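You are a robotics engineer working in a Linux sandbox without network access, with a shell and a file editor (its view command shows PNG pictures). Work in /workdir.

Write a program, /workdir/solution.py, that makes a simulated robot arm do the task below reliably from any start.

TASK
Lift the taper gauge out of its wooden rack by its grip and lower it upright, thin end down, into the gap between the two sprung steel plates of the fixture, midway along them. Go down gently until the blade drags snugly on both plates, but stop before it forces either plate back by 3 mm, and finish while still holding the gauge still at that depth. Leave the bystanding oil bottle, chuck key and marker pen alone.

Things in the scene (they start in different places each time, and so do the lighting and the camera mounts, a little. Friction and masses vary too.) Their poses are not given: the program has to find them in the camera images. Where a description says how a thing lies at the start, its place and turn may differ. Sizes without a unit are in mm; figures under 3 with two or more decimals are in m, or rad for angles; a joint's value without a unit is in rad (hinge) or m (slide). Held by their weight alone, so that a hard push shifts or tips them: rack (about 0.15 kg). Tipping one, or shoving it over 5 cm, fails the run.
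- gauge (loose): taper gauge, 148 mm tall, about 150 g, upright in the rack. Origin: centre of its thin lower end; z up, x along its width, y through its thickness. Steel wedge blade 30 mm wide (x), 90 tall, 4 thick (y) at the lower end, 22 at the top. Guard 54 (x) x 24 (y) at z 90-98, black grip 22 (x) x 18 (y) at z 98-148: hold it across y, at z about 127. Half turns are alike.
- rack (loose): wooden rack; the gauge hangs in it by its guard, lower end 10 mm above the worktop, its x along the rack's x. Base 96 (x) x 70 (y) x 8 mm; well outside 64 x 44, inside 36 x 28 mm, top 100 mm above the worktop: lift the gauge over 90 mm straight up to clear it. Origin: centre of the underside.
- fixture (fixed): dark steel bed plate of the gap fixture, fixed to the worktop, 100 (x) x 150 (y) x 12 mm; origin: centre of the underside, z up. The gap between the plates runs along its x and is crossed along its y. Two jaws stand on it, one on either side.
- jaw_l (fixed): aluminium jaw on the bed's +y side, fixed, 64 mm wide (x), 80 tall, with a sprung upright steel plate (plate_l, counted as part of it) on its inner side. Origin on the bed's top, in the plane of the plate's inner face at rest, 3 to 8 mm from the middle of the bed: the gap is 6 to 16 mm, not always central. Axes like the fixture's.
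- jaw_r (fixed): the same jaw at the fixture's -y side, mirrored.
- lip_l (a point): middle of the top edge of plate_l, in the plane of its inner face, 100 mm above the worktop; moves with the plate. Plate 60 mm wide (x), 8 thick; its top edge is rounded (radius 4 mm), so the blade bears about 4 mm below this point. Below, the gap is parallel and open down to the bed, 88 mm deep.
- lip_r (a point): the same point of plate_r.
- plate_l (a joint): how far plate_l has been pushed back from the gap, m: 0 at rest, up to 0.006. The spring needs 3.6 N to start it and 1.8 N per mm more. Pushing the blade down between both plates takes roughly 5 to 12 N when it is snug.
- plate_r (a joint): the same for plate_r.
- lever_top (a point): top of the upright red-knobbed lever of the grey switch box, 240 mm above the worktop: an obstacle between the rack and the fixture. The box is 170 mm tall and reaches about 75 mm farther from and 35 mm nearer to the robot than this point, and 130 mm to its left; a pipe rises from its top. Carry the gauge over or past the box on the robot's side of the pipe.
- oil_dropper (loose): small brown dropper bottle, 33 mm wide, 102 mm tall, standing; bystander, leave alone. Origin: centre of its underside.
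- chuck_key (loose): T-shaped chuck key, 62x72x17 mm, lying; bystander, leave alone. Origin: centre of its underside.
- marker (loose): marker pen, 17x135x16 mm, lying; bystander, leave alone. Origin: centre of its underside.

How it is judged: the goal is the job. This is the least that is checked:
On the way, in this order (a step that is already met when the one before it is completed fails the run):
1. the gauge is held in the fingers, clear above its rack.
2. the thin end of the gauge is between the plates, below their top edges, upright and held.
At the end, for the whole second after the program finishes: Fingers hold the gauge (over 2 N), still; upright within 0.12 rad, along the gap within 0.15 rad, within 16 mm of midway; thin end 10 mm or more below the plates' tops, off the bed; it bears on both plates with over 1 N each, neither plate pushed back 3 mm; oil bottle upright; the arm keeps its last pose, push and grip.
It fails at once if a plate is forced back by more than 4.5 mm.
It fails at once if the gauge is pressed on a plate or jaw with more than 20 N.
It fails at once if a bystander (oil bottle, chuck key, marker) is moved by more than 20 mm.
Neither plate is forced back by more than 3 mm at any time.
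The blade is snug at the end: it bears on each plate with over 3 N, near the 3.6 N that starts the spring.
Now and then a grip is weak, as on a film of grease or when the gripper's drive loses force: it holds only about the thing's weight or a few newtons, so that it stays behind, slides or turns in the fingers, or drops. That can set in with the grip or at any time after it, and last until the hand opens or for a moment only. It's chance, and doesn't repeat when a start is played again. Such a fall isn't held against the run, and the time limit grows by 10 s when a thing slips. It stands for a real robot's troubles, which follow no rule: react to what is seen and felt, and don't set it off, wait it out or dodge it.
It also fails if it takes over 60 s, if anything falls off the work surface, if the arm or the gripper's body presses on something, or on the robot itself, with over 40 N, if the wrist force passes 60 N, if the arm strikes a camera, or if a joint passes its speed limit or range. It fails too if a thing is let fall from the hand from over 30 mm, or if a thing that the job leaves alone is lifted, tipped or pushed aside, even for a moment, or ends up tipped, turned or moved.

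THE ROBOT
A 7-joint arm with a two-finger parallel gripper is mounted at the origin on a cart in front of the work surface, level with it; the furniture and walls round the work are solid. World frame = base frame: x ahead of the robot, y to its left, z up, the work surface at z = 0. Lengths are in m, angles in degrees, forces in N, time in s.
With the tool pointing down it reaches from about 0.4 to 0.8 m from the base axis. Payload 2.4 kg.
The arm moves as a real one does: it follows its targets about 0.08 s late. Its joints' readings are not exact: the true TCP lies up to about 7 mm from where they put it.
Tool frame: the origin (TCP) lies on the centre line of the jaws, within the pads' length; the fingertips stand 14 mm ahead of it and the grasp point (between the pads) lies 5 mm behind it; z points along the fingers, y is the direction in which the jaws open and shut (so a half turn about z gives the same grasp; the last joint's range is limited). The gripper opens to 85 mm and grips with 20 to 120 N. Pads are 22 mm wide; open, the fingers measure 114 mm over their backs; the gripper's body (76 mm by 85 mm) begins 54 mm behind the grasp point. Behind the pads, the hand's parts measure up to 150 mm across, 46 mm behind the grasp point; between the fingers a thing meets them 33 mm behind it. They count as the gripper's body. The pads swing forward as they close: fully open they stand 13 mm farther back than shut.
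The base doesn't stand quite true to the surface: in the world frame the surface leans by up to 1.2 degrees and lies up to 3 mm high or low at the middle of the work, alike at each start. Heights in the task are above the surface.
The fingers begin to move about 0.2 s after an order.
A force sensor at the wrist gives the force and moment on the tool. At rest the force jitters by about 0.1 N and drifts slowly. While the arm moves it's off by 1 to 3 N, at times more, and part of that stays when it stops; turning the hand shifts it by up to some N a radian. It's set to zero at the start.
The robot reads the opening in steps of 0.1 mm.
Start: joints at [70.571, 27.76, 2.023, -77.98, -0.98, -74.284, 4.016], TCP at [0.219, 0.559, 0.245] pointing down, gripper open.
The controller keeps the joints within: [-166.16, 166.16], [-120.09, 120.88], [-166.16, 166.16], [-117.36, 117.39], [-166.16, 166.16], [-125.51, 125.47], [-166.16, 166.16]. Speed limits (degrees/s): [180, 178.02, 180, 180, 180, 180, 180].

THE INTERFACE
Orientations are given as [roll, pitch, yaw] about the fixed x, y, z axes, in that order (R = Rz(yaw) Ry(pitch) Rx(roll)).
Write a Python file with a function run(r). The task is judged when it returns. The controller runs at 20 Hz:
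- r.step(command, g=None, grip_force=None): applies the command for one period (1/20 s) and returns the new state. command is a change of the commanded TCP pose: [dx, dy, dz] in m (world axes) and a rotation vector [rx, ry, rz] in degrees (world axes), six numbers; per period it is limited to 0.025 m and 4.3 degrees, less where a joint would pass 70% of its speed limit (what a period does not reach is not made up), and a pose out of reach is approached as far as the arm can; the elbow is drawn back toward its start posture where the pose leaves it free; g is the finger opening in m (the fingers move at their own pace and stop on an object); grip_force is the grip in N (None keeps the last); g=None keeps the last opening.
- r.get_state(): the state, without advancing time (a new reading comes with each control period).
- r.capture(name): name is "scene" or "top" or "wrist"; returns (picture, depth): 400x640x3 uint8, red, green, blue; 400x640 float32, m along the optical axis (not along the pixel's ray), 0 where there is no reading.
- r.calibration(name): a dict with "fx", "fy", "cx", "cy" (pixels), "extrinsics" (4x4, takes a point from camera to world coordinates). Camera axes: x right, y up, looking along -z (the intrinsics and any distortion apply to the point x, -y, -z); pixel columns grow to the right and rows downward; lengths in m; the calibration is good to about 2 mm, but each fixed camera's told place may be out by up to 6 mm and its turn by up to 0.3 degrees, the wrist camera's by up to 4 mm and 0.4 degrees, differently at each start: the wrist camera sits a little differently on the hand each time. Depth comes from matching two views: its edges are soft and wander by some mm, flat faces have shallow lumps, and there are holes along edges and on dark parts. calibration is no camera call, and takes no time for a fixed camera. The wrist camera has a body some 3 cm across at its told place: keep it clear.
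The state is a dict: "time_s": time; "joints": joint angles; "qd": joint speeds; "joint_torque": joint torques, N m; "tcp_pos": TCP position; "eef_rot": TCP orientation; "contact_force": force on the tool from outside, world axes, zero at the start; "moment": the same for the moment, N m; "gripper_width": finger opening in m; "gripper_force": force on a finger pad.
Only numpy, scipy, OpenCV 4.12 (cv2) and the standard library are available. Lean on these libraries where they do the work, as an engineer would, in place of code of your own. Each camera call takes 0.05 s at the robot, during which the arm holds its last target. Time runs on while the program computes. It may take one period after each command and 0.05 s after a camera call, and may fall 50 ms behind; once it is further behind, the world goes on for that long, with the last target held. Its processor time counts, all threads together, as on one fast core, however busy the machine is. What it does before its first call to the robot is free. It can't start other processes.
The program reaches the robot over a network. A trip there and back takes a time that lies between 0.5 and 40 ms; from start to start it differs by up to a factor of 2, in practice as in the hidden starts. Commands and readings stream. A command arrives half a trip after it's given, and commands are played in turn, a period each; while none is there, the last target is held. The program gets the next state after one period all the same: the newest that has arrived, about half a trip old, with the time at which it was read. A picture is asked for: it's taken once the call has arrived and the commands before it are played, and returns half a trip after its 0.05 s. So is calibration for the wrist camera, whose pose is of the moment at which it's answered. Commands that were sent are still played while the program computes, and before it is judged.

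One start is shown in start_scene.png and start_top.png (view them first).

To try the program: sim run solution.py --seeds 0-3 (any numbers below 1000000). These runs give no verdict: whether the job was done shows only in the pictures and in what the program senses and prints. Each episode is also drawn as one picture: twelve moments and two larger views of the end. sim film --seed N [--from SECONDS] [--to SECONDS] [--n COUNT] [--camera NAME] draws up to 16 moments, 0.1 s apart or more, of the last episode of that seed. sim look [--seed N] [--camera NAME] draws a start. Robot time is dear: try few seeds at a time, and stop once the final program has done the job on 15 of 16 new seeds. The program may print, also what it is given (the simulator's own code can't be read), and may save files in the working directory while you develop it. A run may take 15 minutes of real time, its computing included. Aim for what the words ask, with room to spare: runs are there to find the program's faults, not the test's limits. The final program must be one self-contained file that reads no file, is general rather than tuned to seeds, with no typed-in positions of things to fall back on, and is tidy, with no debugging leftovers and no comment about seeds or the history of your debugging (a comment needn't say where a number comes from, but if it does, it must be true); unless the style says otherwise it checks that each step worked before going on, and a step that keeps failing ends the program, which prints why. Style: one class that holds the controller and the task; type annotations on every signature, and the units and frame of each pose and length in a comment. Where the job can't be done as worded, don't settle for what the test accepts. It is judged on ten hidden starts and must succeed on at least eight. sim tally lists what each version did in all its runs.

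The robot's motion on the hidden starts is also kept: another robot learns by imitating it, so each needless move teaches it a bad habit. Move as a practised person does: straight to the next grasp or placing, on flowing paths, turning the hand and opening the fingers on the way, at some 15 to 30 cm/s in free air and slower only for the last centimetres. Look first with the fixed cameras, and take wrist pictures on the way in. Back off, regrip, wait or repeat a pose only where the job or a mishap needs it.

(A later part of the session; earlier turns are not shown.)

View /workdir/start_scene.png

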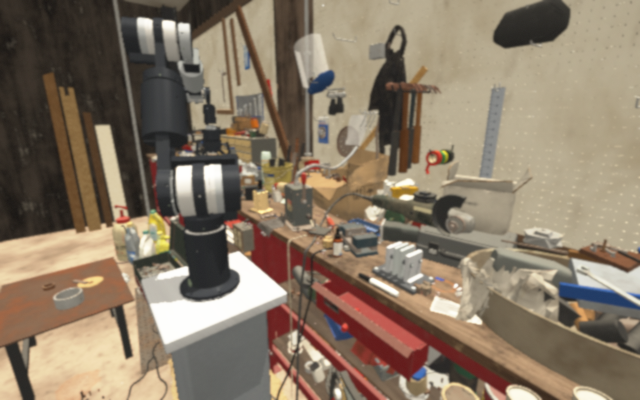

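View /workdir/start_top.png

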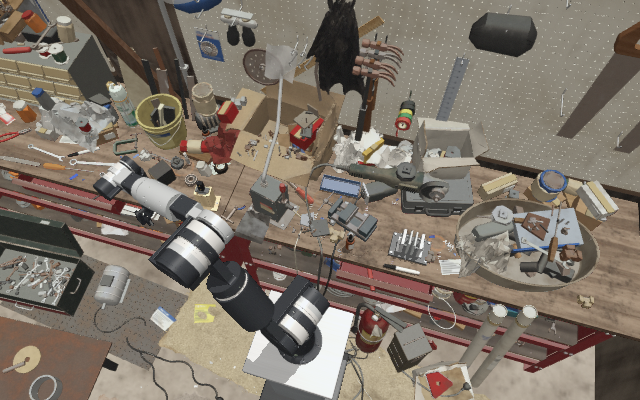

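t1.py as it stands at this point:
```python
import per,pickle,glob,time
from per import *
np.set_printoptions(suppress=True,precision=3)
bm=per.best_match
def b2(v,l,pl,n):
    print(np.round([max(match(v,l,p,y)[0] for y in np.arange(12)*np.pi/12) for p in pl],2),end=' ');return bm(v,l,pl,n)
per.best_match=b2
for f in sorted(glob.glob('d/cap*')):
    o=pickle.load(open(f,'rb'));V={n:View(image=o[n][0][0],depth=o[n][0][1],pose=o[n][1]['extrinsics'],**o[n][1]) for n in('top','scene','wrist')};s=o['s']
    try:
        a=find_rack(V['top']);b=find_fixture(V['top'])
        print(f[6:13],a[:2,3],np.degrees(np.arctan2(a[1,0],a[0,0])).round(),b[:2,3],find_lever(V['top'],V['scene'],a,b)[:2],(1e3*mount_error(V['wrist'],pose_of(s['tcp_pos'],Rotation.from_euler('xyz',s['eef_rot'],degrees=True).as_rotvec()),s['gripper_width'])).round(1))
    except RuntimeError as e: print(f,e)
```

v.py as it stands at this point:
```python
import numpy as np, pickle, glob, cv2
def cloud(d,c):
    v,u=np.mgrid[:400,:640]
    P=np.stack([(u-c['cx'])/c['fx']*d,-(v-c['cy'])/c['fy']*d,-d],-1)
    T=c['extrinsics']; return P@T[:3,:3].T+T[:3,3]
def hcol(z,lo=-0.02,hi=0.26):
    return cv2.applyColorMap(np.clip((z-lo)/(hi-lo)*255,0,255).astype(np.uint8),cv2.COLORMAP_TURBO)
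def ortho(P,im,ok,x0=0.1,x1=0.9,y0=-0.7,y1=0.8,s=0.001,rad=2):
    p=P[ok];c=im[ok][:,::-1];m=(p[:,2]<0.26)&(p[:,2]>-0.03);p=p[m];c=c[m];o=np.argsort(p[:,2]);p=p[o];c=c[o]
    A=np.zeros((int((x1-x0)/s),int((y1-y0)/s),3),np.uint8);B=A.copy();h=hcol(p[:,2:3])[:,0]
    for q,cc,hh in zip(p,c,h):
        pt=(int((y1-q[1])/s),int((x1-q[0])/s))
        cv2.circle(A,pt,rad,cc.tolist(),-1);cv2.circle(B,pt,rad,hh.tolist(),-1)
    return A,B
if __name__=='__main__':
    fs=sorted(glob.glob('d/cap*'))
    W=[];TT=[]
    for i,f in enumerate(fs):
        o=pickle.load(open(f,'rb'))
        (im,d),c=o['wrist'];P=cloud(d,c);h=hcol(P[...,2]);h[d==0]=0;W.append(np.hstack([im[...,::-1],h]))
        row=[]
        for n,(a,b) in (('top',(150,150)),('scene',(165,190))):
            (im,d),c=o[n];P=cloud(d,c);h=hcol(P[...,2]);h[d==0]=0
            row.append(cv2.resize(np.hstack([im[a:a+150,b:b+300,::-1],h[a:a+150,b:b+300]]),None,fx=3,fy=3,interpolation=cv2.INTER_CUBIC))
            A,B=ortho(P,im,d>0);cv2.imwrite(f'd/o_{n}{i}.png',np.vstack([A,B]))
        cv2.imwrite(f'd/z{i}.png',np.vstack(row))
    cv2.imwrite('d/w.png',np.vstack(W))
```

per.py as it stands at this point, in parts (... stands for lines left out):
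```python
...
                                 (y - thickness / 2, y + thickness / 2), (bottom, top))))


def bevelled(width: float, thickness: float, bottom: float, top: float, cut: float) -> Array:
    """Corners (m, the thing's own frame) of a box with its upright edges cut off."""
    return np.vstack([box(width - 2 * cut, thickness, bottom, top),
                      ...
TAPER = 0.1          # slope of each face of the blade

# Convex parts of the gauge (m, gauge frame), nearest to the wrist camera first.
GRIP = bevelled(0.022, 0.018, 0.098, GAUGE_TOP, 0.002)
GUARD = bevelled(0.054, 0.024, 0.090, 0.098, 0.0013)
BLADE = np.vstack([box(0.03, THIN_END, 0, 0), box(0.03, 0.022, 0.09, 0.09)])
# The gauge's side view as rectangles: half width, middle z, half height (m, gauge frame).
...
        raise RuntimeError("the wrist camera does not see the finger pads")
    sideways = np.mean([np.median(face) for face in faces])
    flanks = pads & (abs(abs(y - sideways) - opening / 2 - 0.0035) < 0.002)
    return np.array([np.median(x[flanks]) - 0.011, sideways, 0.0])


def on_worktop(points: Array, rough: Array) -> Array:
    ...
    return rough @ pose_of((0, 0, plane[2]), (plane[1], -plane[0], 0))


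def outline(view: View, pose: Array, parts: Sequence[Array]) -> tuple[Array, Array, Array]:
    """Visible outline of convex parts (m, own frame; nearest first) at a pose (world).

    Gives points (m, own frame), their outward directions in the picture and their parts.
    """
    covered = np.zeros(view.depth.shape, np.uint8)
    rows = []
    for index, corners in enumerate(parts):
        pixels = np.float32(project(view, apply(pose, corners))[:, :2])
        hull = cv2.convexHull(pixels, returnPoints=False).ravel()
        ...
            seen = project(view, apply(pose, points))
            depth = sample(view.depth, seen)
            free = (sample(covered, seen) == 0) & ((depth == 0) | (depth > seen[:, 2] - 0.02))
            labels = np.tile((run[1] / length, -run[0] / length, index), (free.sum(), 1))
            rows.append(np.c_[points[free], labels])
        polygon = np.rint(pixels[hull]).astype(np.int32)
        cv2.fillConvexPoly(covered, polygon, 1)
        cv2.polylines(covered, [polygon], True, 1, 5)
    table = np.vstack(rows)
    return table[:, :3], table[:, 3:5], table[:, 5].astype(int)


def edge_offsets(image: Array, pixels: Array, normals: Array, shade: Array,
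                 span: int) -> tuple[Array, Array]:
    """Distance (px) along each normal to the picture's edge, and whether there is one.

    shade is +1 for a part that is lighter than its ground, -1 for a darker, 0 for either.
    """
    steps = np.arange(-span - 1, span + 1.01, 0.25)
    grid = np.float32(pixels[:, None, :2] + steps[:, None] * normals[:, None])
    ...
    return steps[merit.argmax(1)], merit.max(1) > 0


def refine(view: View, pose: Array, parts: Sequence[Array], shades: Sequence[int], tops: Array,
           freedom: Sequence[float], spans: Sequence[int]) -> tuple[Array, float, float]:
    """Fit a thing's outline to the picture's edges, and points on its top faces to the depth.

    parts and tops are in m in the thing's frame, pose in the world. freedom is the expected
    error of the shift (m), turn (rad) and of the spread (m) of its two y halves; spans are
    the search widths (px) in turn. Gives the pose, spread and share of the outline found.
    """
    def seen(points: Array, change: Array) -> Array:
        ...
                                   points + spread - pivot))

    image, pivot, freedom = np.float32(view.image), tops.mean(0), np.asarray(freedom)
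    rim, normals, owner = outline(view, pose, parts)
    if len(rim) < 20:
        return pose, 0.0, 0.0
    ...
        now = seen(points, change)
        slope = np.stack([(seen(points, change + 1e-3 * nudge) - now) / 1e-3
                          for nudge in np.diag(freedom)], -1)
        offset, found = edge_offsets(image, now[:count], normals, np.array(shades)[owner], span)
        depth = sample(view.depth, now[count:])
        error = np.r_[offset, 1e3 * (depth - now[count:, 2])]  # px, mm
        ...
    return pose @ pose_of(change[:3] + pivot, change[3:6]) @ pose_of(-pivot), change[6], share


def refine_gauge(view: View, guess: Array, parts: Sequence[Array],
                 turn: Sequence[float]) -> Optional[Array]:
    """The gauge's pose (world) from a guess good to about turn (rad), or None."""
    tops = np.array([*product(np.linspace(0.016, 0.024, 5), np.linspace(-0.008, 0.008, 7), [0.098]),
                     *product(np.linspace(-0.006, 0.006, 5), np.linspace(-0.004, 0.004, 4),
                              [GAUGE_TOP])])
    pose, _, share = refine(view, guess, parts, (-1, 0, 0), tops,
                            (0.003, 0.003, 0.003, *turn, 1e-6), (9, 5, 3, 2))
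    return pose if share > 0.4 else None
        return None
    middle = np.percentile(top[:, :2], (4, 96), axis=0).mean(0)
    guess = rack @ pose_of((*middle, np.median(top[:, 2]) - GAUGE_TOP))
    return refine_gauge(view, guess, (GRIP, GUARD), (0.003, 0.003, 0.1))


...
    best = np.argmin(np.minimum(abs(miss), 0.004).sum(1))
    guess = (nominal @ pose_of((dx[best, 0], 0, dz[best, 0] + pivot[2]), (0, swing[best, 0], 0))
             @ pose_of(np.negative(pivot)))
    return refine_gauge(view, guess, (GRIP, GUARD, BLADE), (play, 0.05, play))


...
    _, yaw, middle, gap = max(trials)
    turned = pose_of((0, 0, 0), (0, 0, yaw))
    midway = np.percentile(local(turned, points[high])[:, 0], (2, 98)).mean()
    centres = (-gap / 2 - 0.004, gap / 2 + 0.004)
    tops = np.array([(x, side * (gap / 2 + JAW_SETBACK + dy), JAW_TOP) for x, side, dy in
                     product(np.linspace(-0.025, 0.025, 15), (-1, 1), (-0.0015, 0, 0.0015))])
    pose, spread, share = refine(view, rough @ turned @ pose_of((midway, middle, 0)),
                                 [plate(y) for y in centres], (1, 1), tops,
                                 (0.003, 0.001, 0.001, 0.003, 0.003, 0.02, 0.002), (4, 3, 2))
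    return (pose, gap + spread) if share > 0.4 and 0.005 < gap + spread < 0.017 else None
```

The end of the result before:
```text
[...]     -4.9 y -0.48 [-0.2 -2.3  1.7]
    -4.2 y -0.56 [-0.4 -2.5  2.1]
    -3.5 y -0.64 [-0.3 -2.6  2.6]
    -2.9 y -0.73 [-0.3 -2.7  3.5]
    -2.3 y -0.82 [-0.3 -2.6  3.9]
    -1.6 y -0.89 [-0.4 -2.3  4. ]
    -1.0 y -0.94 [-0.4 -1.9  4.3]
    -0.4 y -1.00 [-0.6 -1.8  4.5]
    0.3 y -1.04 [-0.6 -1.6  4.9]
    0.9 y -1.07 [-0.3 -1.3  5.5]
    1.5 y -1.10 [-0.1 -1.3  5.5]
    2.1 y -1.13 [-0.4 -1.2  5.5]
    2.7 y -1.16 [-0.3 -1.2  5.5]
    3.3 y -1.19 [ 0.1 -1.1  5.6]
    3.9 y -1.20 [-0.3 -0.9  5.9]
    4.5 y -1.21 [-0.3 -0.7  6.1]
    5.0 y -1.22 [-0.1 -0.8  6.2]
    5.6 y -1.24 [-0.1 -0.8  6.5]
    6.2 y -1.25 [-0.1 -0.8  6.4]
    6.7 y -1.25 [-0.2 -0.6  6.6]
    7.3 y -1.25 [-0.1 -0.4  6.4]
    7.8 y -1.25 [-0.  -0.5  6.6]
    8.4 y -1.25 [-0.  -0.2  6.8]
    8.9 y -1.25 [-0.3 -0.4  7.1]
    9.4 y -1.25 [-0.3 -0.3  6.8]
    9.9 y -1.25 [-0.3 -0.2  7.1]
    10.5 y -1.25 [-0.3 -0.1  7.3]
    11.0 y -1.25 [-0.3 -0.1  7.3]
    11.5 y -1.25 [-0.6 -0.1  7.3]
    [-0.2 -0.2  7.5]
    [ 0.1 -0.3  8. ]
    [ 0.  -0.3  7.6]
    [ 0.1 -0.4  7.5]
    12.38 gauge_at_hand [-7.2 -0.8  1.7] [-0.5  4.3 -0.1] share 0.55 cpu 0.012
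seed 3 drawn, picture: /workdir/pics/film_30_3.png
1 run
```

```bash
cd /workdir; cat > ov.py <<'E'
import sys,pickle,per
from per import *
np.set_printoptions(suppress=True,precision=2)
R=[];rf=per.refine
def r2(v,pose,parts,sh,tops,fr,sp):
    o=rf(v,pose,parts,sh,tops,fr,sp);parts=[p+np.outer(np.sign(p[:,1]),(0,o[1]/2,0)) for p in parts]
    rim,n,ow=outline(v,o[0],parts);px=project(v,apply(o[0],rim));c=np.clip(((px[:,:2].min(0)+px[:,:2].max(0))/2).astype(int)-(75,120),0,(490,160))
    A=cv2.resize(((v.image[c[1]:c[1]+240,c[0]:c[0]+150,::-1]/255.)**.55*255).astype('u1'),None,fx=3,fy=3,interpolation=cv2.INTER_CUBIC)
    for T,col in((pose,(0,0,255)),(o[0],(0,255,0))):
        for p in project(v,apply(T,rim)): cv2.circle(A,tuple(np.rint((p[:2]-c)*3+1).astype(int)),1,col,-1)
    cv2.putText(A,'%s %.2f'%(k,o[2]),(5,20),0,.6,(0,255,255),2);R.append(A);return o
per.refine=r2
for k in sys.argv[2:]:
    L=pickle.load(open(f'd/run_{k}.pkl','rb'))
    for n,a,o in L['calls']:
        if n!='refine' and sys.argv[1] in n: getattr(per,n)(*a)
while len(R)%4:R.append(R[0]*0)
cv2.imwrite('d/w.png',np.vstack([np.hstack(R[i:i+4]) for i in range(0,len(R),4)]))
E
python3 ov.py _ 3685569
```

View /workdir/d/w.png

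View /workdir/pics/film_30_3.png

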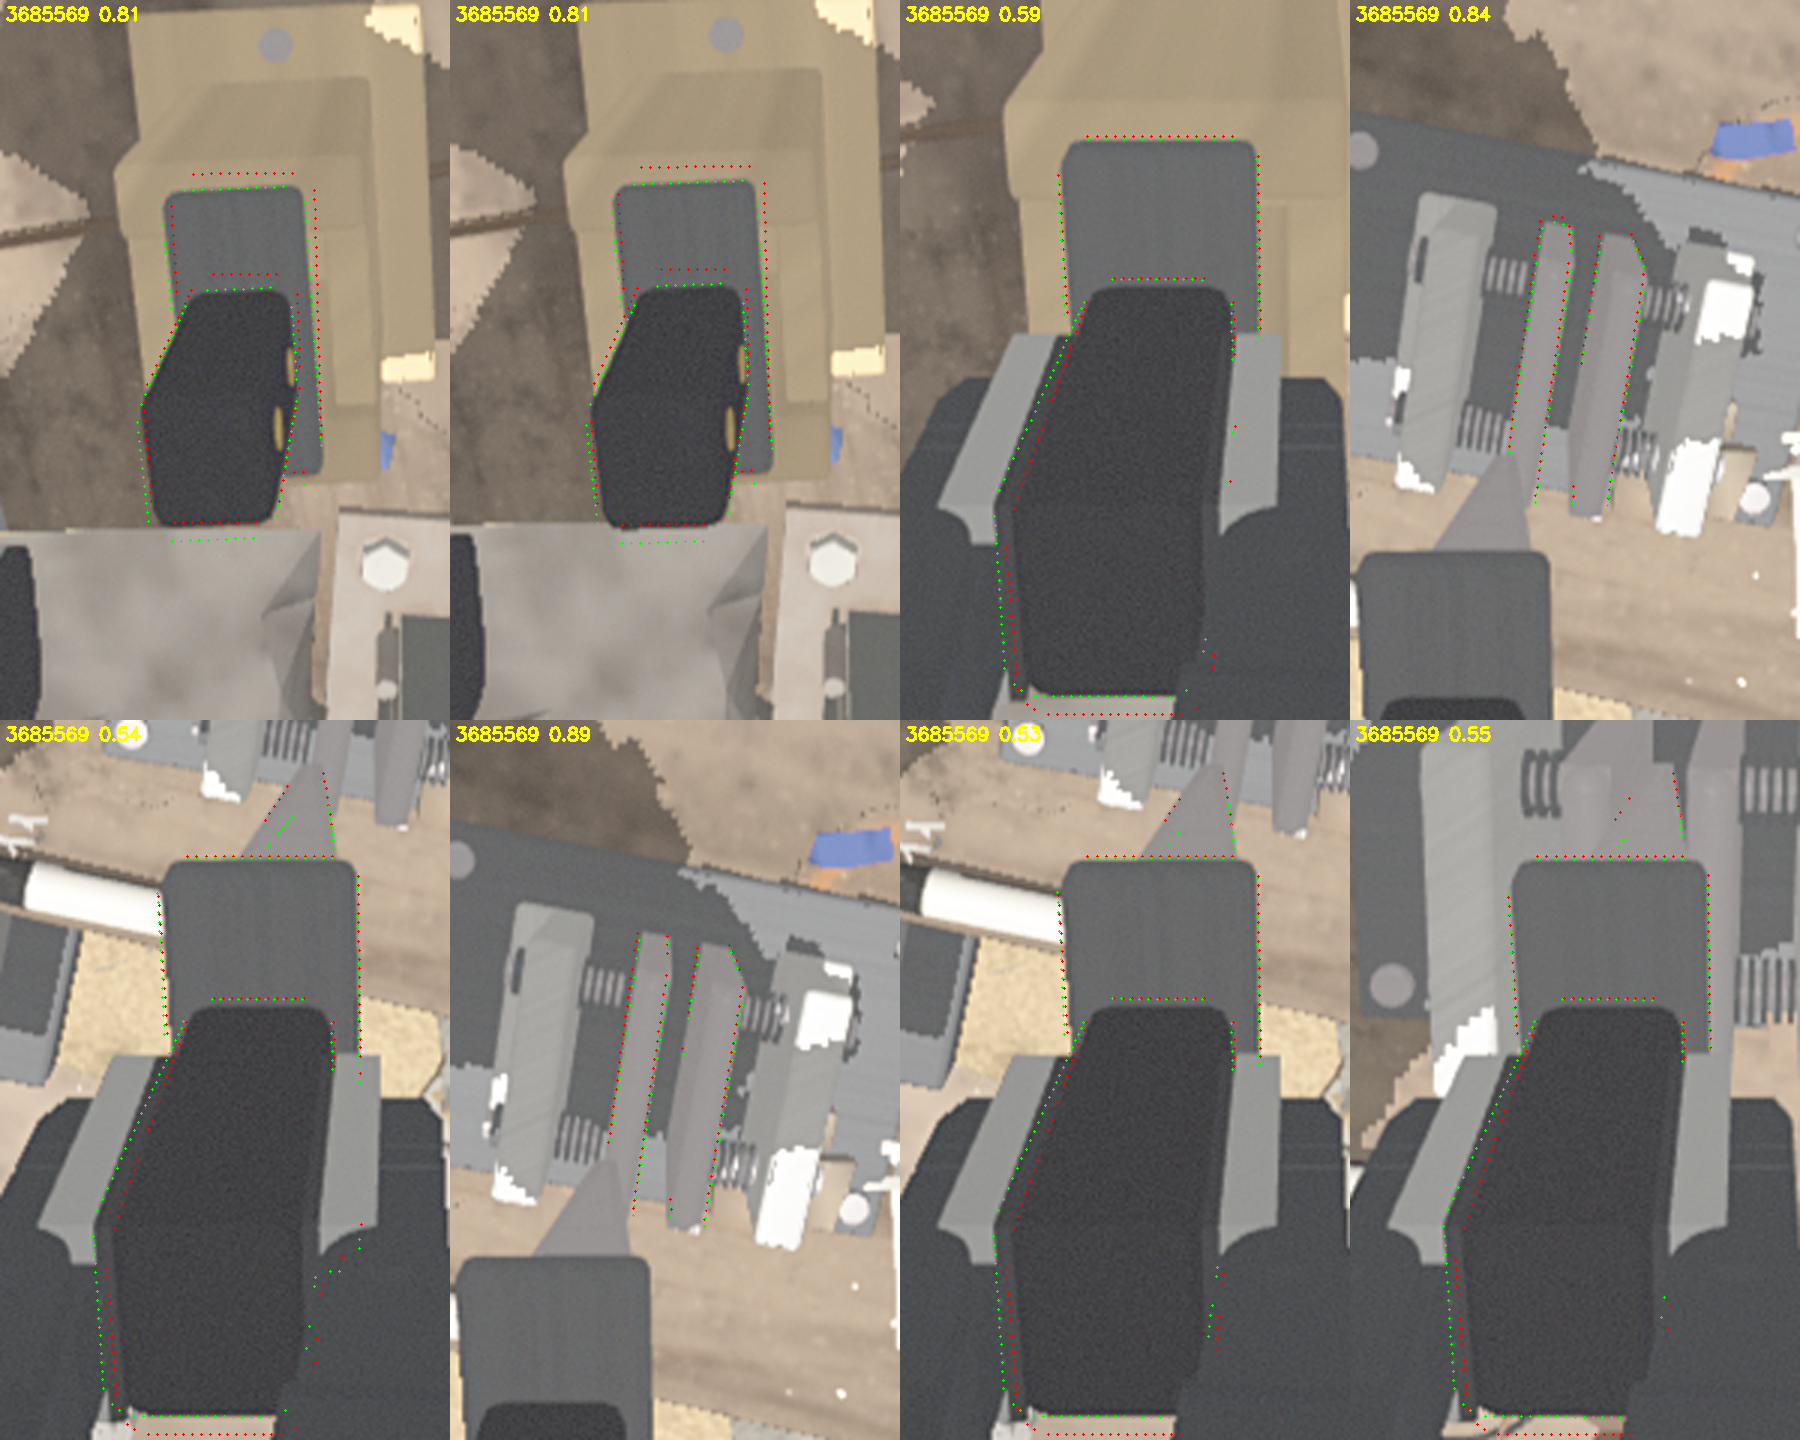

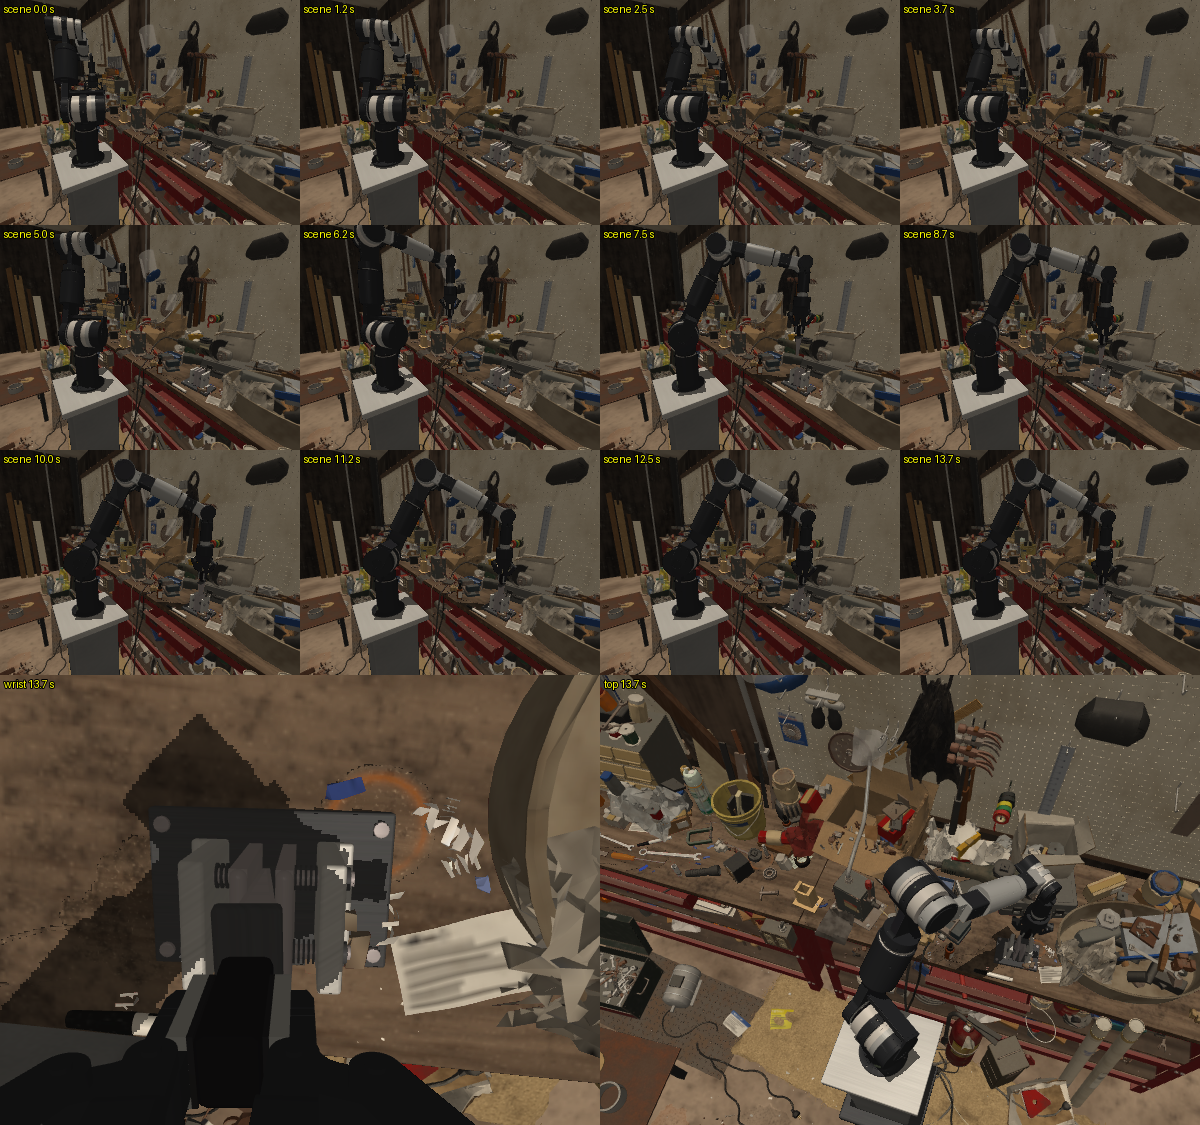

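```bash
cd /workdir; python3 - <<'E'
s=open('per.py').read()
a=s.index('def bevelled');b=s.index('def plate')
s=s[:a]+'''def rounded(width: float, thickness: float, bottom: float, top: float, radius: float) -> Array:
    """Corners (m, the thing's own frame) of an upright box with all its edges rounded."""
    core = box(width - 2 * radius, thickness - 2 * radius, bottom + radius, top - radius)
    fan = np.array([way for way in product(range(4), repeat=3) if sum(way) == 3])
    fan = radius * fan / np.linalg.norm(fan, axis=1, keepdims=True)
    return (core + np.sign(core - core.mean(0)) * fan[:, None]).reshape(-1, 3)


'''+s[b:]
s=s.replace('bevelled(0.022, 0.018, 0.098, GAUGE_TOP, 0.002)','rounded(0.022, 0.018, 0.098, GAUGE_TOP, 0.003)').replace('bevelled(0.054, 0.024, 0.090, 0.098, 0.0013)','rounded(0.054, 0.024, 0.090, 0.098, 0.002)')
s=s.replace('''def refine(view: View, pose: Array, parts: Sequence[Array], shades: Sequence[int], tops: Array,
           freedom: Sequence[float], spans: Sequence[int]) -> tuple[Array, float, float]:''','''def refine(view: View, pose: Array, edges: Array, tops: Array, freedom: Sequence[float],
           spans: Sequence[int]) -> tuple[Array, float, float]:''')
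s=s.replace('''    parts and tops are in m in the thing's frame, pose in the world. freedom is the expected
    error of the shift (m), turn (rad) and of the spread (m) of its two y halves; spans are
    the search widths (px) in turn. Gives the pose, spread and share of the outline found.''','''    edges come from outline(), tops are in m in the thing's frame, pose is in the world.
    freedom is the expected error of the shift (m), the turn (rad) and the spread (m) of the
    thing's two y halves; spans are the search widths (px) in turn.
    Gives the pose (world), the spread (m) and the share of the outline that was found.''')
s=s.replace("rim, normals, owner = outline(view, pose, parts)","rim, normals, shade = edges[:, :3], edges[:, 3:5], edges[:, 5]").replace("np.array(shades)[owner]","shade")
s=s.replace("parts: Sequence[Array]) -> tuple[Array, Array, Array]:","parts: Sequence[Array], shades: Sequence[int]) -> Array:")
s=s.replace("    Gives points (m, own frame), their outward directions in the picture and their parts.","    A part's shade is +1 if it is lighter than its ground, -1 if darker, 0 if either.\n    Each row holds a point (m, own frame), its outward direction in the picture and its shade.")
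s=s.replace('''and whether there is one.

    shade is +1 for a part that is lighter than its ground, -1 for a darker, 0 for either.
    """''','''and whether there is one."""''')
s=s.replace("for index, corners in enumerate(parts):","for corners, shade in zip(parts, shades):").replace("/ length, index)","/ length, shade)")
s=s.replace("""    table = np.vstack(rows)
    return table[:, :3], table[:, 3:5], table[:, 5].astype(int)""","    return np.vstack(rows)").replace("    rows = []\n","    rows = [np.empty((0, 6))]\n")
s=s.replace('''def refine_gauge(view: View, guess: Array, parts: Sequence[Array],
                 turn: Sequence[float]) -> Optional[Array]:''','''def refine_gauge(view: View, guess: Array, edges: Array, turn: Sequence[float]) -> Optional[Array]:''').replace("guess, parts, (-1, 0, 0), tops","guess, edges, tops")
s=s.replace("    return refine_gauge(view, guess, (GRIP, GUARD), ","    edges = outline(view, guess, (GRIP, GUARD), (-1, -1))\n    return refine_gauge(view, guess, edges, ")
s=s.replace("    return refine_gauge(view, guess, (GRIP, GUARD, BLADE), ","""    edges = outline(view, guess, (GRIP, GUARD, BLADE), (-1, 0, 0))
    beside_pads = (edges[:, 2] > 0.098) & (abs(edges[:, 1]) > 0.0065)
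    return refine_gauge(view, guess, edges[~beside_pads], """)
s=s.replace('''    centres = (-gap / 2 - 0.004, gap / 2 + 0.004)
''','''    guess = rough @ turned @ pose_of((midway, middle, 0))
    edges = outline(view, guess, [plate(side * (gap / 2 + 0.004)) for side in (-1, 1)], (1, 1))
''').replace('''rough @ turned @ pose_of((midway, middle, 0)),
                                 [plate(y) for y in centres], (1, 1), tops,''','guess, edges, tops,')
s=s.replace("< 0.002)\n    return np.array([np.median(x[flanks]) - 0.011","< 0.002) & (x > 0.004)\n    return np.array([np.percentile(x[flanks], 65) - 0.011")
open('per.py','w').write(s)
s=open('ov.py').read()
s=s.replace("parts,sh,tops","ed,tops").replace(";parts=[p+np.outer(np.sign(p[:,1]),(0,o[1]/2,0)) for p in parts]","").replace("rim,n,ow=outline(v,o[0],parts)","rim=ed[:,:3]+np.outer(np.sign(ed[:,1]),(0,o[1]/2,0))")
s=s.replace("getattr(per,n)(*a)","""
            o=getattr(per,n)(*a)
            if o is None: print(k,n,None);continue
            T=o[0] if type(o)==tuple else np.linalg.inv(a[1])@o if 'hand' in n else o
            print(k,n,T[:3,3]*1e3,Rotation.from_matrix(T[:3,:3]).as_euler('xyz',degrees=True),o[1]*1e3 if type(o)==tuple else '')""")
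open('ov.py','w').write(s)
E
python3 ov.py _ 3685569; python3 t1.py | awk -F'[' '{print $NF}' | paste -s; cat > t2.py <<'E'
import pickle
from per import *
from v import hcol,cloud as cl
np.set_printoptions(suppress=True,precision=2,linewidth=200)
L=pickle.load(open('d/run_3685569.pkl','rb'));S=L['steps'];p=np.cumsum([s[0][:3] for s in S],0)+[0.21844816, 0.55877415, 0.24521944]
for (c,g,s),q in zip(S,p):
    t=s['time_s']
    if 1.6<t<2.1 or 2.9<t<4.6 or 7.45<t<8 or 8.6<t<11.4: print('%.3f'%t,(s['tcp_pos']-q)*1e3,s['contact_force'],s['moment'],round(s['gripper_width']*1e3,1),round(s['gripper_force'],1))
for i,j in((0,2),(6,10)):print((L['calls'][i][1][0].pose-L['calls'][j][1][0].pose)[:3,3]*1e3)
o=pickle.load(open('d/cap_3924053.pkl','rb'));R=[]
for n,a,b in(('top',135,190),('scene',165,245)):
    (im,d),c=o[n];h=hcol(cl(d,c)[...,2]);h[d==0]=0;R.append(cv2.resize(np.hstack([im[a:a+70,b:b+80,::-1],h[a:a+70,b:b+80]]),None,fx=7,fy=7,interpolation=0))
cv2.imwrite('d/w2.png',np.vstack(R))
v=View(image=o['top'][0][0],depth=o['top'][0][1],pose=o['top'][1]['extrinsics'],**o['top'][1])
import per;per.best_match=lambda v,l,p,n:print(p);find_rack(v)
print([(round(match(v,RACK_LOOK,np.array([.6,.41,0]),y)[0],2)) for y in np.arange(12)*np.pi/12])
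E
python3 t2.py
```

View /workdir/d/w.png

View /workdir/d/w2.png

```text
3685569 gauge_in_rack [430.88 451.64  11.24] [ 0.52 -0.78 83.95] 
3685569 gauge_in_rack [431.79 452.    14.04] [ 0.45 -0.85 83.83] 
3685569 gauge_at_hand [-0.58  0.05  0.28] [-0.01  0.46  0.02] 
3685569 measure_fixture [ 467.34 -331.36  -11.06] [ 1.49 -0.25  6.55] 9.454301639683722
3685569 gauge_at_hand [0.19 0.06 0.16] [0.02 0.08 0.04] 
3685569 measure_fixture [ 467.09 -331.95   -8.75] [ 1.46 -0.29  6.6 ] 9.45532267946561
3685569 gauge_at_hand [0.15 0.05 0.16] [0.01 0.11 0.02] 
3685569 gauge_at_hand [-0.04  0.    0.23] [-0.02  0.2  -0.  ] 
-0.  -0.9  0. ]	-1.8 -0.4  0. ]	 0.5 -0.8  0. ]	 0.2 -0.7  0. ]	-0.5 -2.1  0. ]	-0.2  1.1  0. ]	-2.6  0.5  0. ]	-2.  -3.3  0. ]	 1. -1.  0.]	 2.8 -4.   0. ]	 1.8 -1.7  0. ]	-4.4  1.3  0. ]	0.  1.4 0. ]	-4.1  4.1  0. ]	-0.3  0.3  0. ]	-1.  -0.5  0. ]	-1.9 -3.1  0. ]	-1.2 -2.8  0. ]	 1.5 -1.   0. ]	 0.6 -4.4  0. ]	-4.   2.6  0. ]	0.48 0.36 0.27 0.25 0.38 0.28] d/cap_3924053.pkl the switch box's lever is not seen, so no safe way is known	2.4 0.2 0. ]	-2.   0.2  0. ]	-1.2 -2.3  0. ]	-0.7  0.7  0. ]	-2.  -1.4  0. ]	-3.1  3.7  0. ]
1.608 [-9.53  3.78 11.34] [ 0.26 -0.78  1.05] [-0.02 -0.04 -0.01] 50.0 0.0
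1.658 [-5.25  1.55 11.05] [ 0.09 -0.34 -0.09] [-0.05 -0.03  0.01] 50.0 0.0
1.708 [-1.27  0.12  9.95] [ 1.23 -0.47  0.39] [-0.04 -0.05  0.01] 50.0 0.0
1.758 [ 1.09 -0.54  7.41] [ 0.85 -0.56  0.27] [-0.01 -0.05  0.  ] 50.0 0.0
1.900 [ 0.24 -0.57  0.26] [-0.21 -0.27 -0.81] [-0.01  0.   -0.  ] 50.0 0.0
1.950 [ 0.24 -0.44  0.24] [-0.02 -0.11  0.14] [0.   0.01 0.01] 50.0 0.0
2.000 [ 0.3  -0.39  0.23] [-0.09 -0.06  0.04] [-0.01 -0.   -0.01] 50.0 0.0
2.050 [ 0.27 -0.29  0.22] [-0.1  -0.05 -0.17] [0.01 0.   0.01] 50.0 0.0
2.950 [ 0.1  -0.45  0.94] [-0.31 -0.01 -0.75] [-0.01 -0.    0.  ] 50.0 0.0
3.000 [ 0.   -0.29 -0.1 ] [-0.25 -0.04 -0.58] [-0.01  0.    0.01] 50.0 0.0
3.050 [ 0.03 -0.16 -0.23] [-0.09 -0.01 -0.04] [-0.01 -0.    0.01] 50.0 0.0
3.100 [ 0.06 -0.11 -0.24] [-0.11 -0.13 -0.22] [-0.01  0.    0.01] 50.0 0.0
3.150 [ 0.05 -0.08 -0.24] [ 0.02  0.01 -0.25] [-0.01 -0.    0.  ] 49.5 0.0
3.200 [ 0.02 -0.05 -0.24] [ 0.01  0.04 -0.23] [-0.   -0.   -0.01] 43.0 0.0
3.250 [-0.01 -0.01 -0.24] [ 0.04  0.02 -0.25] [-0.02  0.02  0.  ] 35.5 0.0
3.300 [-0.04  0.03 -0.25] [ 0.   -0.08 -0.21] [-0.01  0.01 -0.01] 28.0 0.0
3.350 [-0.07  0.07 -0.26] [-0.14 -0.04 -0.17] [-0.02 -0.02 -0.01] 20.5 0.1
3.400 [ 0.    0.13 -0.29] [ 0.05 -1.49  4.87] [-0.16 -0.32 -0.01] 17.4 60.6
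3.450 [-0.04  0.17 -0.27] [-0.23 -0.55 -0.22] [-0.12  0.03 -0.02] 17.4 59.9
3.500 [-0.07  0.22 -0.27] [-0.09 -0.16 -1.05] [-0.03 -0.03  0.01] 17.4 59.8
3.550 [-0.09  0.24 -0.28] [ 0.24 -0.48 -0.22] [-0.12 -0.07  0.01] 17.4 59.9
3.600 [-0.1   0.25 -0.27] [ 0.09 -0.42 -0.53] [-0.1  -0.07  0.  ] 17.4 59.9
3.750 [-0.15  0.33 -1.83] [ 0.22 -0.44 -0.23] [-0.12 -0.06  0.01] 17.4 59.9
3.800 [-0.2   0.41 -4.9 ] [-0.01  0.01 -1.86] [-0.01 -0.01 -0.  ] 17.4 59.8
3.850 [-0.67  0.24 -8.97] [-0.03  0.09 -2.11] [ 0.01 -0.04  0.01] 17.4 59.8
3.900 [ -1.55  -0.35 -13.28] [-0.19 -0.1  -2.4 ] [-0.01  0.01 -0.  ] 17.4 59.8
3.950 [ -1.91  -0.47 -16.98] [-0.17  0.01 -2.48] [-0.02  0.02 -0.  ] 17.4 59.8
4.000 [ -1.72  -0.21 -20.07] [-0.01 -0.5  -2.12] [ 0.01 -0.01 -0.  ] 17.4 59.8
4.050 [ -1.37   0.12 -22.9 ] [-0.2  -0.2  -1.88] [-0.01  0.    0.01] 17.4 59.8
4.100 [ -1.14   0.35 -25.89] [ 0.14 -0.   -2.09] [-0.   -0.02 -0.01] 17.4 59.8
4.150 [ -1.14   0.44 -29.15] [ 0.38 -0.07 -2.75] [-0.03 -0.01  0.  ] 17.4 59.8
4.200 [ -1.24   0.47 -31.02] [ 1.24  0.18 -2.63] [-0.02 -0.01  0.  ] 17.4 59.8
4.250 [ -1.33   0.57 -31.48] [ 0.15 -0.55 -1.99] [-0.    0.01  0.  ] 17.4 59.8
4.300 [ -1.28   0.82 -31.13] [ 0.43 -0.04 -1.44] [-0.02 -0.01  0.  ] 17.4 59.8
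4.350 [ -1.07   1.03 -30.66] [-0.03 -0.72 -2.03] [-0.01 -0.01 -0.01] 17.4 59.8
4.400 [ -0.67   1.81 -30.32] [ 0.4  -0.03 -1.31] [-0.02 -0.02  0.02] 17.4 59.8
4.450 [  0.15   3.44 -30.05] [-0.63  0.13 -0.98] [-0.   -0.01 -0.  ] 17.4 59.8
4.500 [  1.46   6.09 -29.67] [-0.16  0.74 -1.74] [ 0.02 -0.01 -0.01] 17.4 59.8
4.550 [  3.19   9.93 -28.79] [ 0.16  1.54 -1.29] [ 0.04 -0.04  0.01] 17.4 59.8
7.500 [-2.95  4.95 15.07] [ 0.57 -1.27 -2.08] [-0.07  0.02  0.01] 17.4 59.6
7.550 [-1.96  1.32 13.06] [ 0.39 -1.6  -2.42] [-0.1  -0.02 -0.  ] 17.4 59.6
7.600 [-1.23 -0.48 10.01] [-0.04 -1.27 -1.78] [-0.06 -0.01 -0.  ] 17.4 59.6
7.650 [-0.82 -0.53  6.31] [-0.25 -0.95 -2.13] [-0.02 -0.01 -0.  ] 17.4 59.6
7.792 [ 0.04  1.19 -0.36] [-0.15 -0.26 -2.06] [ 0.04 -0.    0.01] 17.4 59.6
7.842 [ 0.3   1.12 -0.36] [ 0.02 -0.22 -1.75] [ 0.03 -0.02  0.01] 17.4 59.6
7.892 [ 0.33  0.58 -0.02] [-0.14 -0.51 -1.33] [-0.01  0.01 -0.01] 17.4 59.6
7.942 [0.52 0.32 0.29] [-0.11 -0.47 -1.41] [-0.   -0.   -0.01] 17.4 59.6
8.633 [-4.16  2.89 13.58] [-0.06 -0.05 -1.02] [-0.    0.03 -0.  ] 17.4 59.6
8.683 [-3.48  2.39 13.65] [ 0.35 -0.4  -0.72] [ 0.01  0.02 -0.  ] 17.4 59.6
8.733 [-2.49  1.57 12.22] [ 0.33 -0.23 -2.08] [-0.01  0.01  0.  ] 17.4 59.6
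8.783 [-1.79  0.79  9.97] [-0.23 -0.46 -1.95] [-0.04  0.04  0.01] 17.4 59.6
8.833 [-1.43  0.25  7.63] [-0.4  -0.18 -1.85] [-0.03  0.04  0.01] 17.4 59.6
8.883 [-1.19 -0.07  5.54] [ 0.09 -1.01 -2.26] [-0.05  0.05 -0.  ] 17.4 59.6
8.933 [-0.97 -0.22  3.77] [ 0.31 -0.77 -2.05] [-0.04  0.07  0.  ] 17.4 59.6
8.983 [-0.78 -0.25  2.15] [ 0.69 -0.82 -1.69] [-0.01  0.05 -0.02] 17.4 59.6
9.033 [-0.64 -0.2   0.22] [ 0.24 -0.03 -1.99] [-0.04  0.07  0.01] 17.4 59.6
9.083 [-0.44  0.06 -1.02] [ 0.03 -0.14 -2.1 ] [-0.05  0.07 -0.  ] 17.4 59.6
9.133 [-0.03  0.52 -1.33] [ 0.14 -0.21 -2.08] [-0.01  0.07  0.  ] 17.4 59.6
9.183 [0.25 0.43 2.  ] [ 0.09 -0.44 -1.64] [-0.05  0.06 -0.02] 17.4 59.6
9.233 [0.55 0.11 5.26] [-0.08 -0.29 -0.89] [-0.04  0.06 -0.01] 17.4 59.6
9.283 [ 0.93 -0.25  7.04] [ 0.06 -0.58 -0.77] [-0.05  0.04 -0.01] 17.4 59.6
9.333 [ 0.84 -0.21  7.68] [-0.13 -0.83 -1.1 ] [-0.03  0.04 -0.  ] 17.4 59.6
9.383 [ 0.51 -0.01  7.79] [-0.39 -0.44 -1.44] [-0.04  0.07 -0.01] 17.4 59.6
9.433 [0.28 0.09 7.41] [-0.46 -0.32 -1.34] [-0.02  0.07 -0.  ] 17.4 59.6
9.483 [0.18 0.11 6.62] [-0.01 -0.74 -1.19] [-0.06  0.07  0.02] 17.4 59.6
9.533 [0.12 0.12 5.66] [-0.12 -0.46 -1.24] [-0.04  0.06 -0.  ] 17.4 59.6
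9.583 [ 0.09 -0.    4.78] [-0.06 -1.02 -1.1 ] [-0.15  0.04 -0.03] 17.4 59.5
9.633 [ 0.08 -0.15  4.09] [-0.16 -0.94 -1.13] [-0.21  0.05 -0.02] 17.4 59.5
9.683 [ 0.07 -0.28  3.57] [ 0.03 -1.37 -0.93] [-0.25  0.03 -0.01] 17.4 59.6
9.733 [ 0.07 -0.37  3.17] [ 0.18 -1.62 -0.89] [-0.34  0.03 -0.03] 17.4 59.6
9.783 [ 0.08 -0.42  2.84] [-0.03 -1.51 -0.86] [-0.37  0.02 -0.04] 17.4 59.6
9.833 [ 0.08 -0.46  2.55] [ 0.06 -1.92 -0.8 ] [-0.43 -0.   -0.05] 17.4 59.6
9.883 [ 0.09 -0.49  2.3 ] [ 0.27 -2.13 -0.52] [-0.47 -0.01 -0.07] 17.4 59.6
9.933 [ 0.09 -0.49  2.07] [-0.06 -2.43 -0.34] [-0.52 -0.01 -0.07] 17.4 59.6
9.983 [ 0.09 -0.48  1.86] [ 0.15 -2.58 -0.65] [-0.56 -0.   -0.07] 17.4 59.6
10.033 [ 0.09 -0.46  1.68] [ 0.1  -2.24 -0.52] [-0.61 -0.01 -0.06] 17.4 59.6
10.083 [ 0.09 -0.46  1.56] [ 0.22 -2.54 -0.44] [-0.65 -0.01 -0.07] 17.4 59.6
10.133 [ 0.09 -0.45  1.49] [ 0.04 -2.81 -0.03] [-0.68 -0.02 -0.08] 17.4 59.6
10.183 [ 0.08 -0.41  1.43] [ 0.16 -2.86  0.49] [-0.71 -0.04 -0.11] 17.4 59.7
10.233 [ 0.09 -0.36  1.41] [ 0.15 -3.05  1.37] [-0.63 -0.05 -0.13] 17.4 59.8
10.283 [ 0.11 -0.25  1.39] [ 0.09 -2.93  1.79] [-0.61 -0.03 -0.12] 17.4 59.8
10.333 [ 0.12 -0.14  1.34] [ 0.03 -2.64  1.89] [-0.56 -0.02 -0.12] 17.4 59.9
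10.383 [ 0.12 -0.05  1.31] [-0.04 -2.24  2.15] [-0.53 -0.04 -0.1 ] 17.4 60.0
10.433 [0.13 0.03 1.28] [-0.28 -2.15  2.35] [-0.48 -0.04 -0.12] 17.4 60.1
10.483 [0.14 0.1  1.26] [-0.26 -2.    2.79] [-0.41 -0.04 -0.13] 17.4 60.2
10.533 [0.14 0.16 1.24] [ 0.01 -1.72  3.36] [-0.37 -0.04 -0.13] 17.4 60.2
10.583 [0.15 0.2  1.23] [ 0.17 -1.61  3.34] [-0.34 -0.05 -0.12] 17.4 60.3
10.633 [0.16 0.2  1.22] [-0.11 -1.58  3.41] [-0.31 -0.06 -0.14] 17.4 60.3
10.683 [0.16 0.2  1.22] [-0.02 -1.59  3.42] [-0.3  -0.04 -0.14] 17.4 60.3
10.733 [0.16 0.2  1.22] [ 0.31 -1.46  3.5 ] [-0.26 -0.06 -0.14] 17.4 60.3
10.783 [0.15 0.2  1.23] [-0.05 -1.3   3.74] [-0.27 -0.06 -0.13] 17.4 60.3
10.833 [0.15 0.19 1.24] [-0.1  -1.1   3.99] [-0.24 -0.06 -0.13] 17.4 60.4
10.883 [0.14 0.17 1.27] [ 0.07 -1.22  4.05] [-0.21 -0.05 -0.13] 17.4 60.4
10.933 [0.14 0.16 1.3 ] [ 0.07 -1.18  4.4 ] [-0.2  -0.05 -0.14] 17.4 60.4
10.983 [0.13 0.15 1.34] [ 0.14 -1.14  4.33] [-0.16 -0.05 -0.14] 17.4 60.4
11.033 [0.13 0.14 1.38] [-0.04 -1.02  4.46] [-0.16 -0.06 -0.12] 17.4 60.4
11.083 [0.13 0.12 1.43] [ 0.11 -0.79  4.34] [-0.14 -0.05 -0.13] 17.4 60.4
11.133 [0.13 0.1  1.49] [ 0.15 -0.84  4.51] [-0.12 -0.05 -0.14] 17.4 60.5
11.183 [0.13 0.08 1.55] [ 0.14 -0.55  4.75] [-0.11 -0.05 -0.17] 17.4 60.5
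11.233 [0.13 0.07 1.61] [-0.16 -0.87  5.03] [-0.08 -0.04 -0.14] 17.4 60.5
11.283 [0.13 0.05 1.68] [-0.14 -0.76  4.74] [-0.06 -0.03 -0.15] 17.4 60.5
11.333 [0.14 0.05 1.77] [-0.15 -0.67  4.96] [-0.06 -0.02 -0.16] 17.4 60.5
11.383 [0.15 0.04 1.85] [-0.14 -0.55  5.22] [-0.05 -0.02 -0.15] 17.4 60.5
[ 0.96 -0.83  1.26]
[-0.87 -0.14  0.13]
[[0.58 0.41 0.14]
 [0.54 0.39 0.14]
 [0.64 0.18 0.14]
 [0.68 0.21 0.14]
 [0.74 0.19 0.14]]
[0.18, 0.21, 0.25, 0.32, 0.34, 0.26, 0.2, 0.19, 0.2, 0.2, 0.2, 0.18]
```

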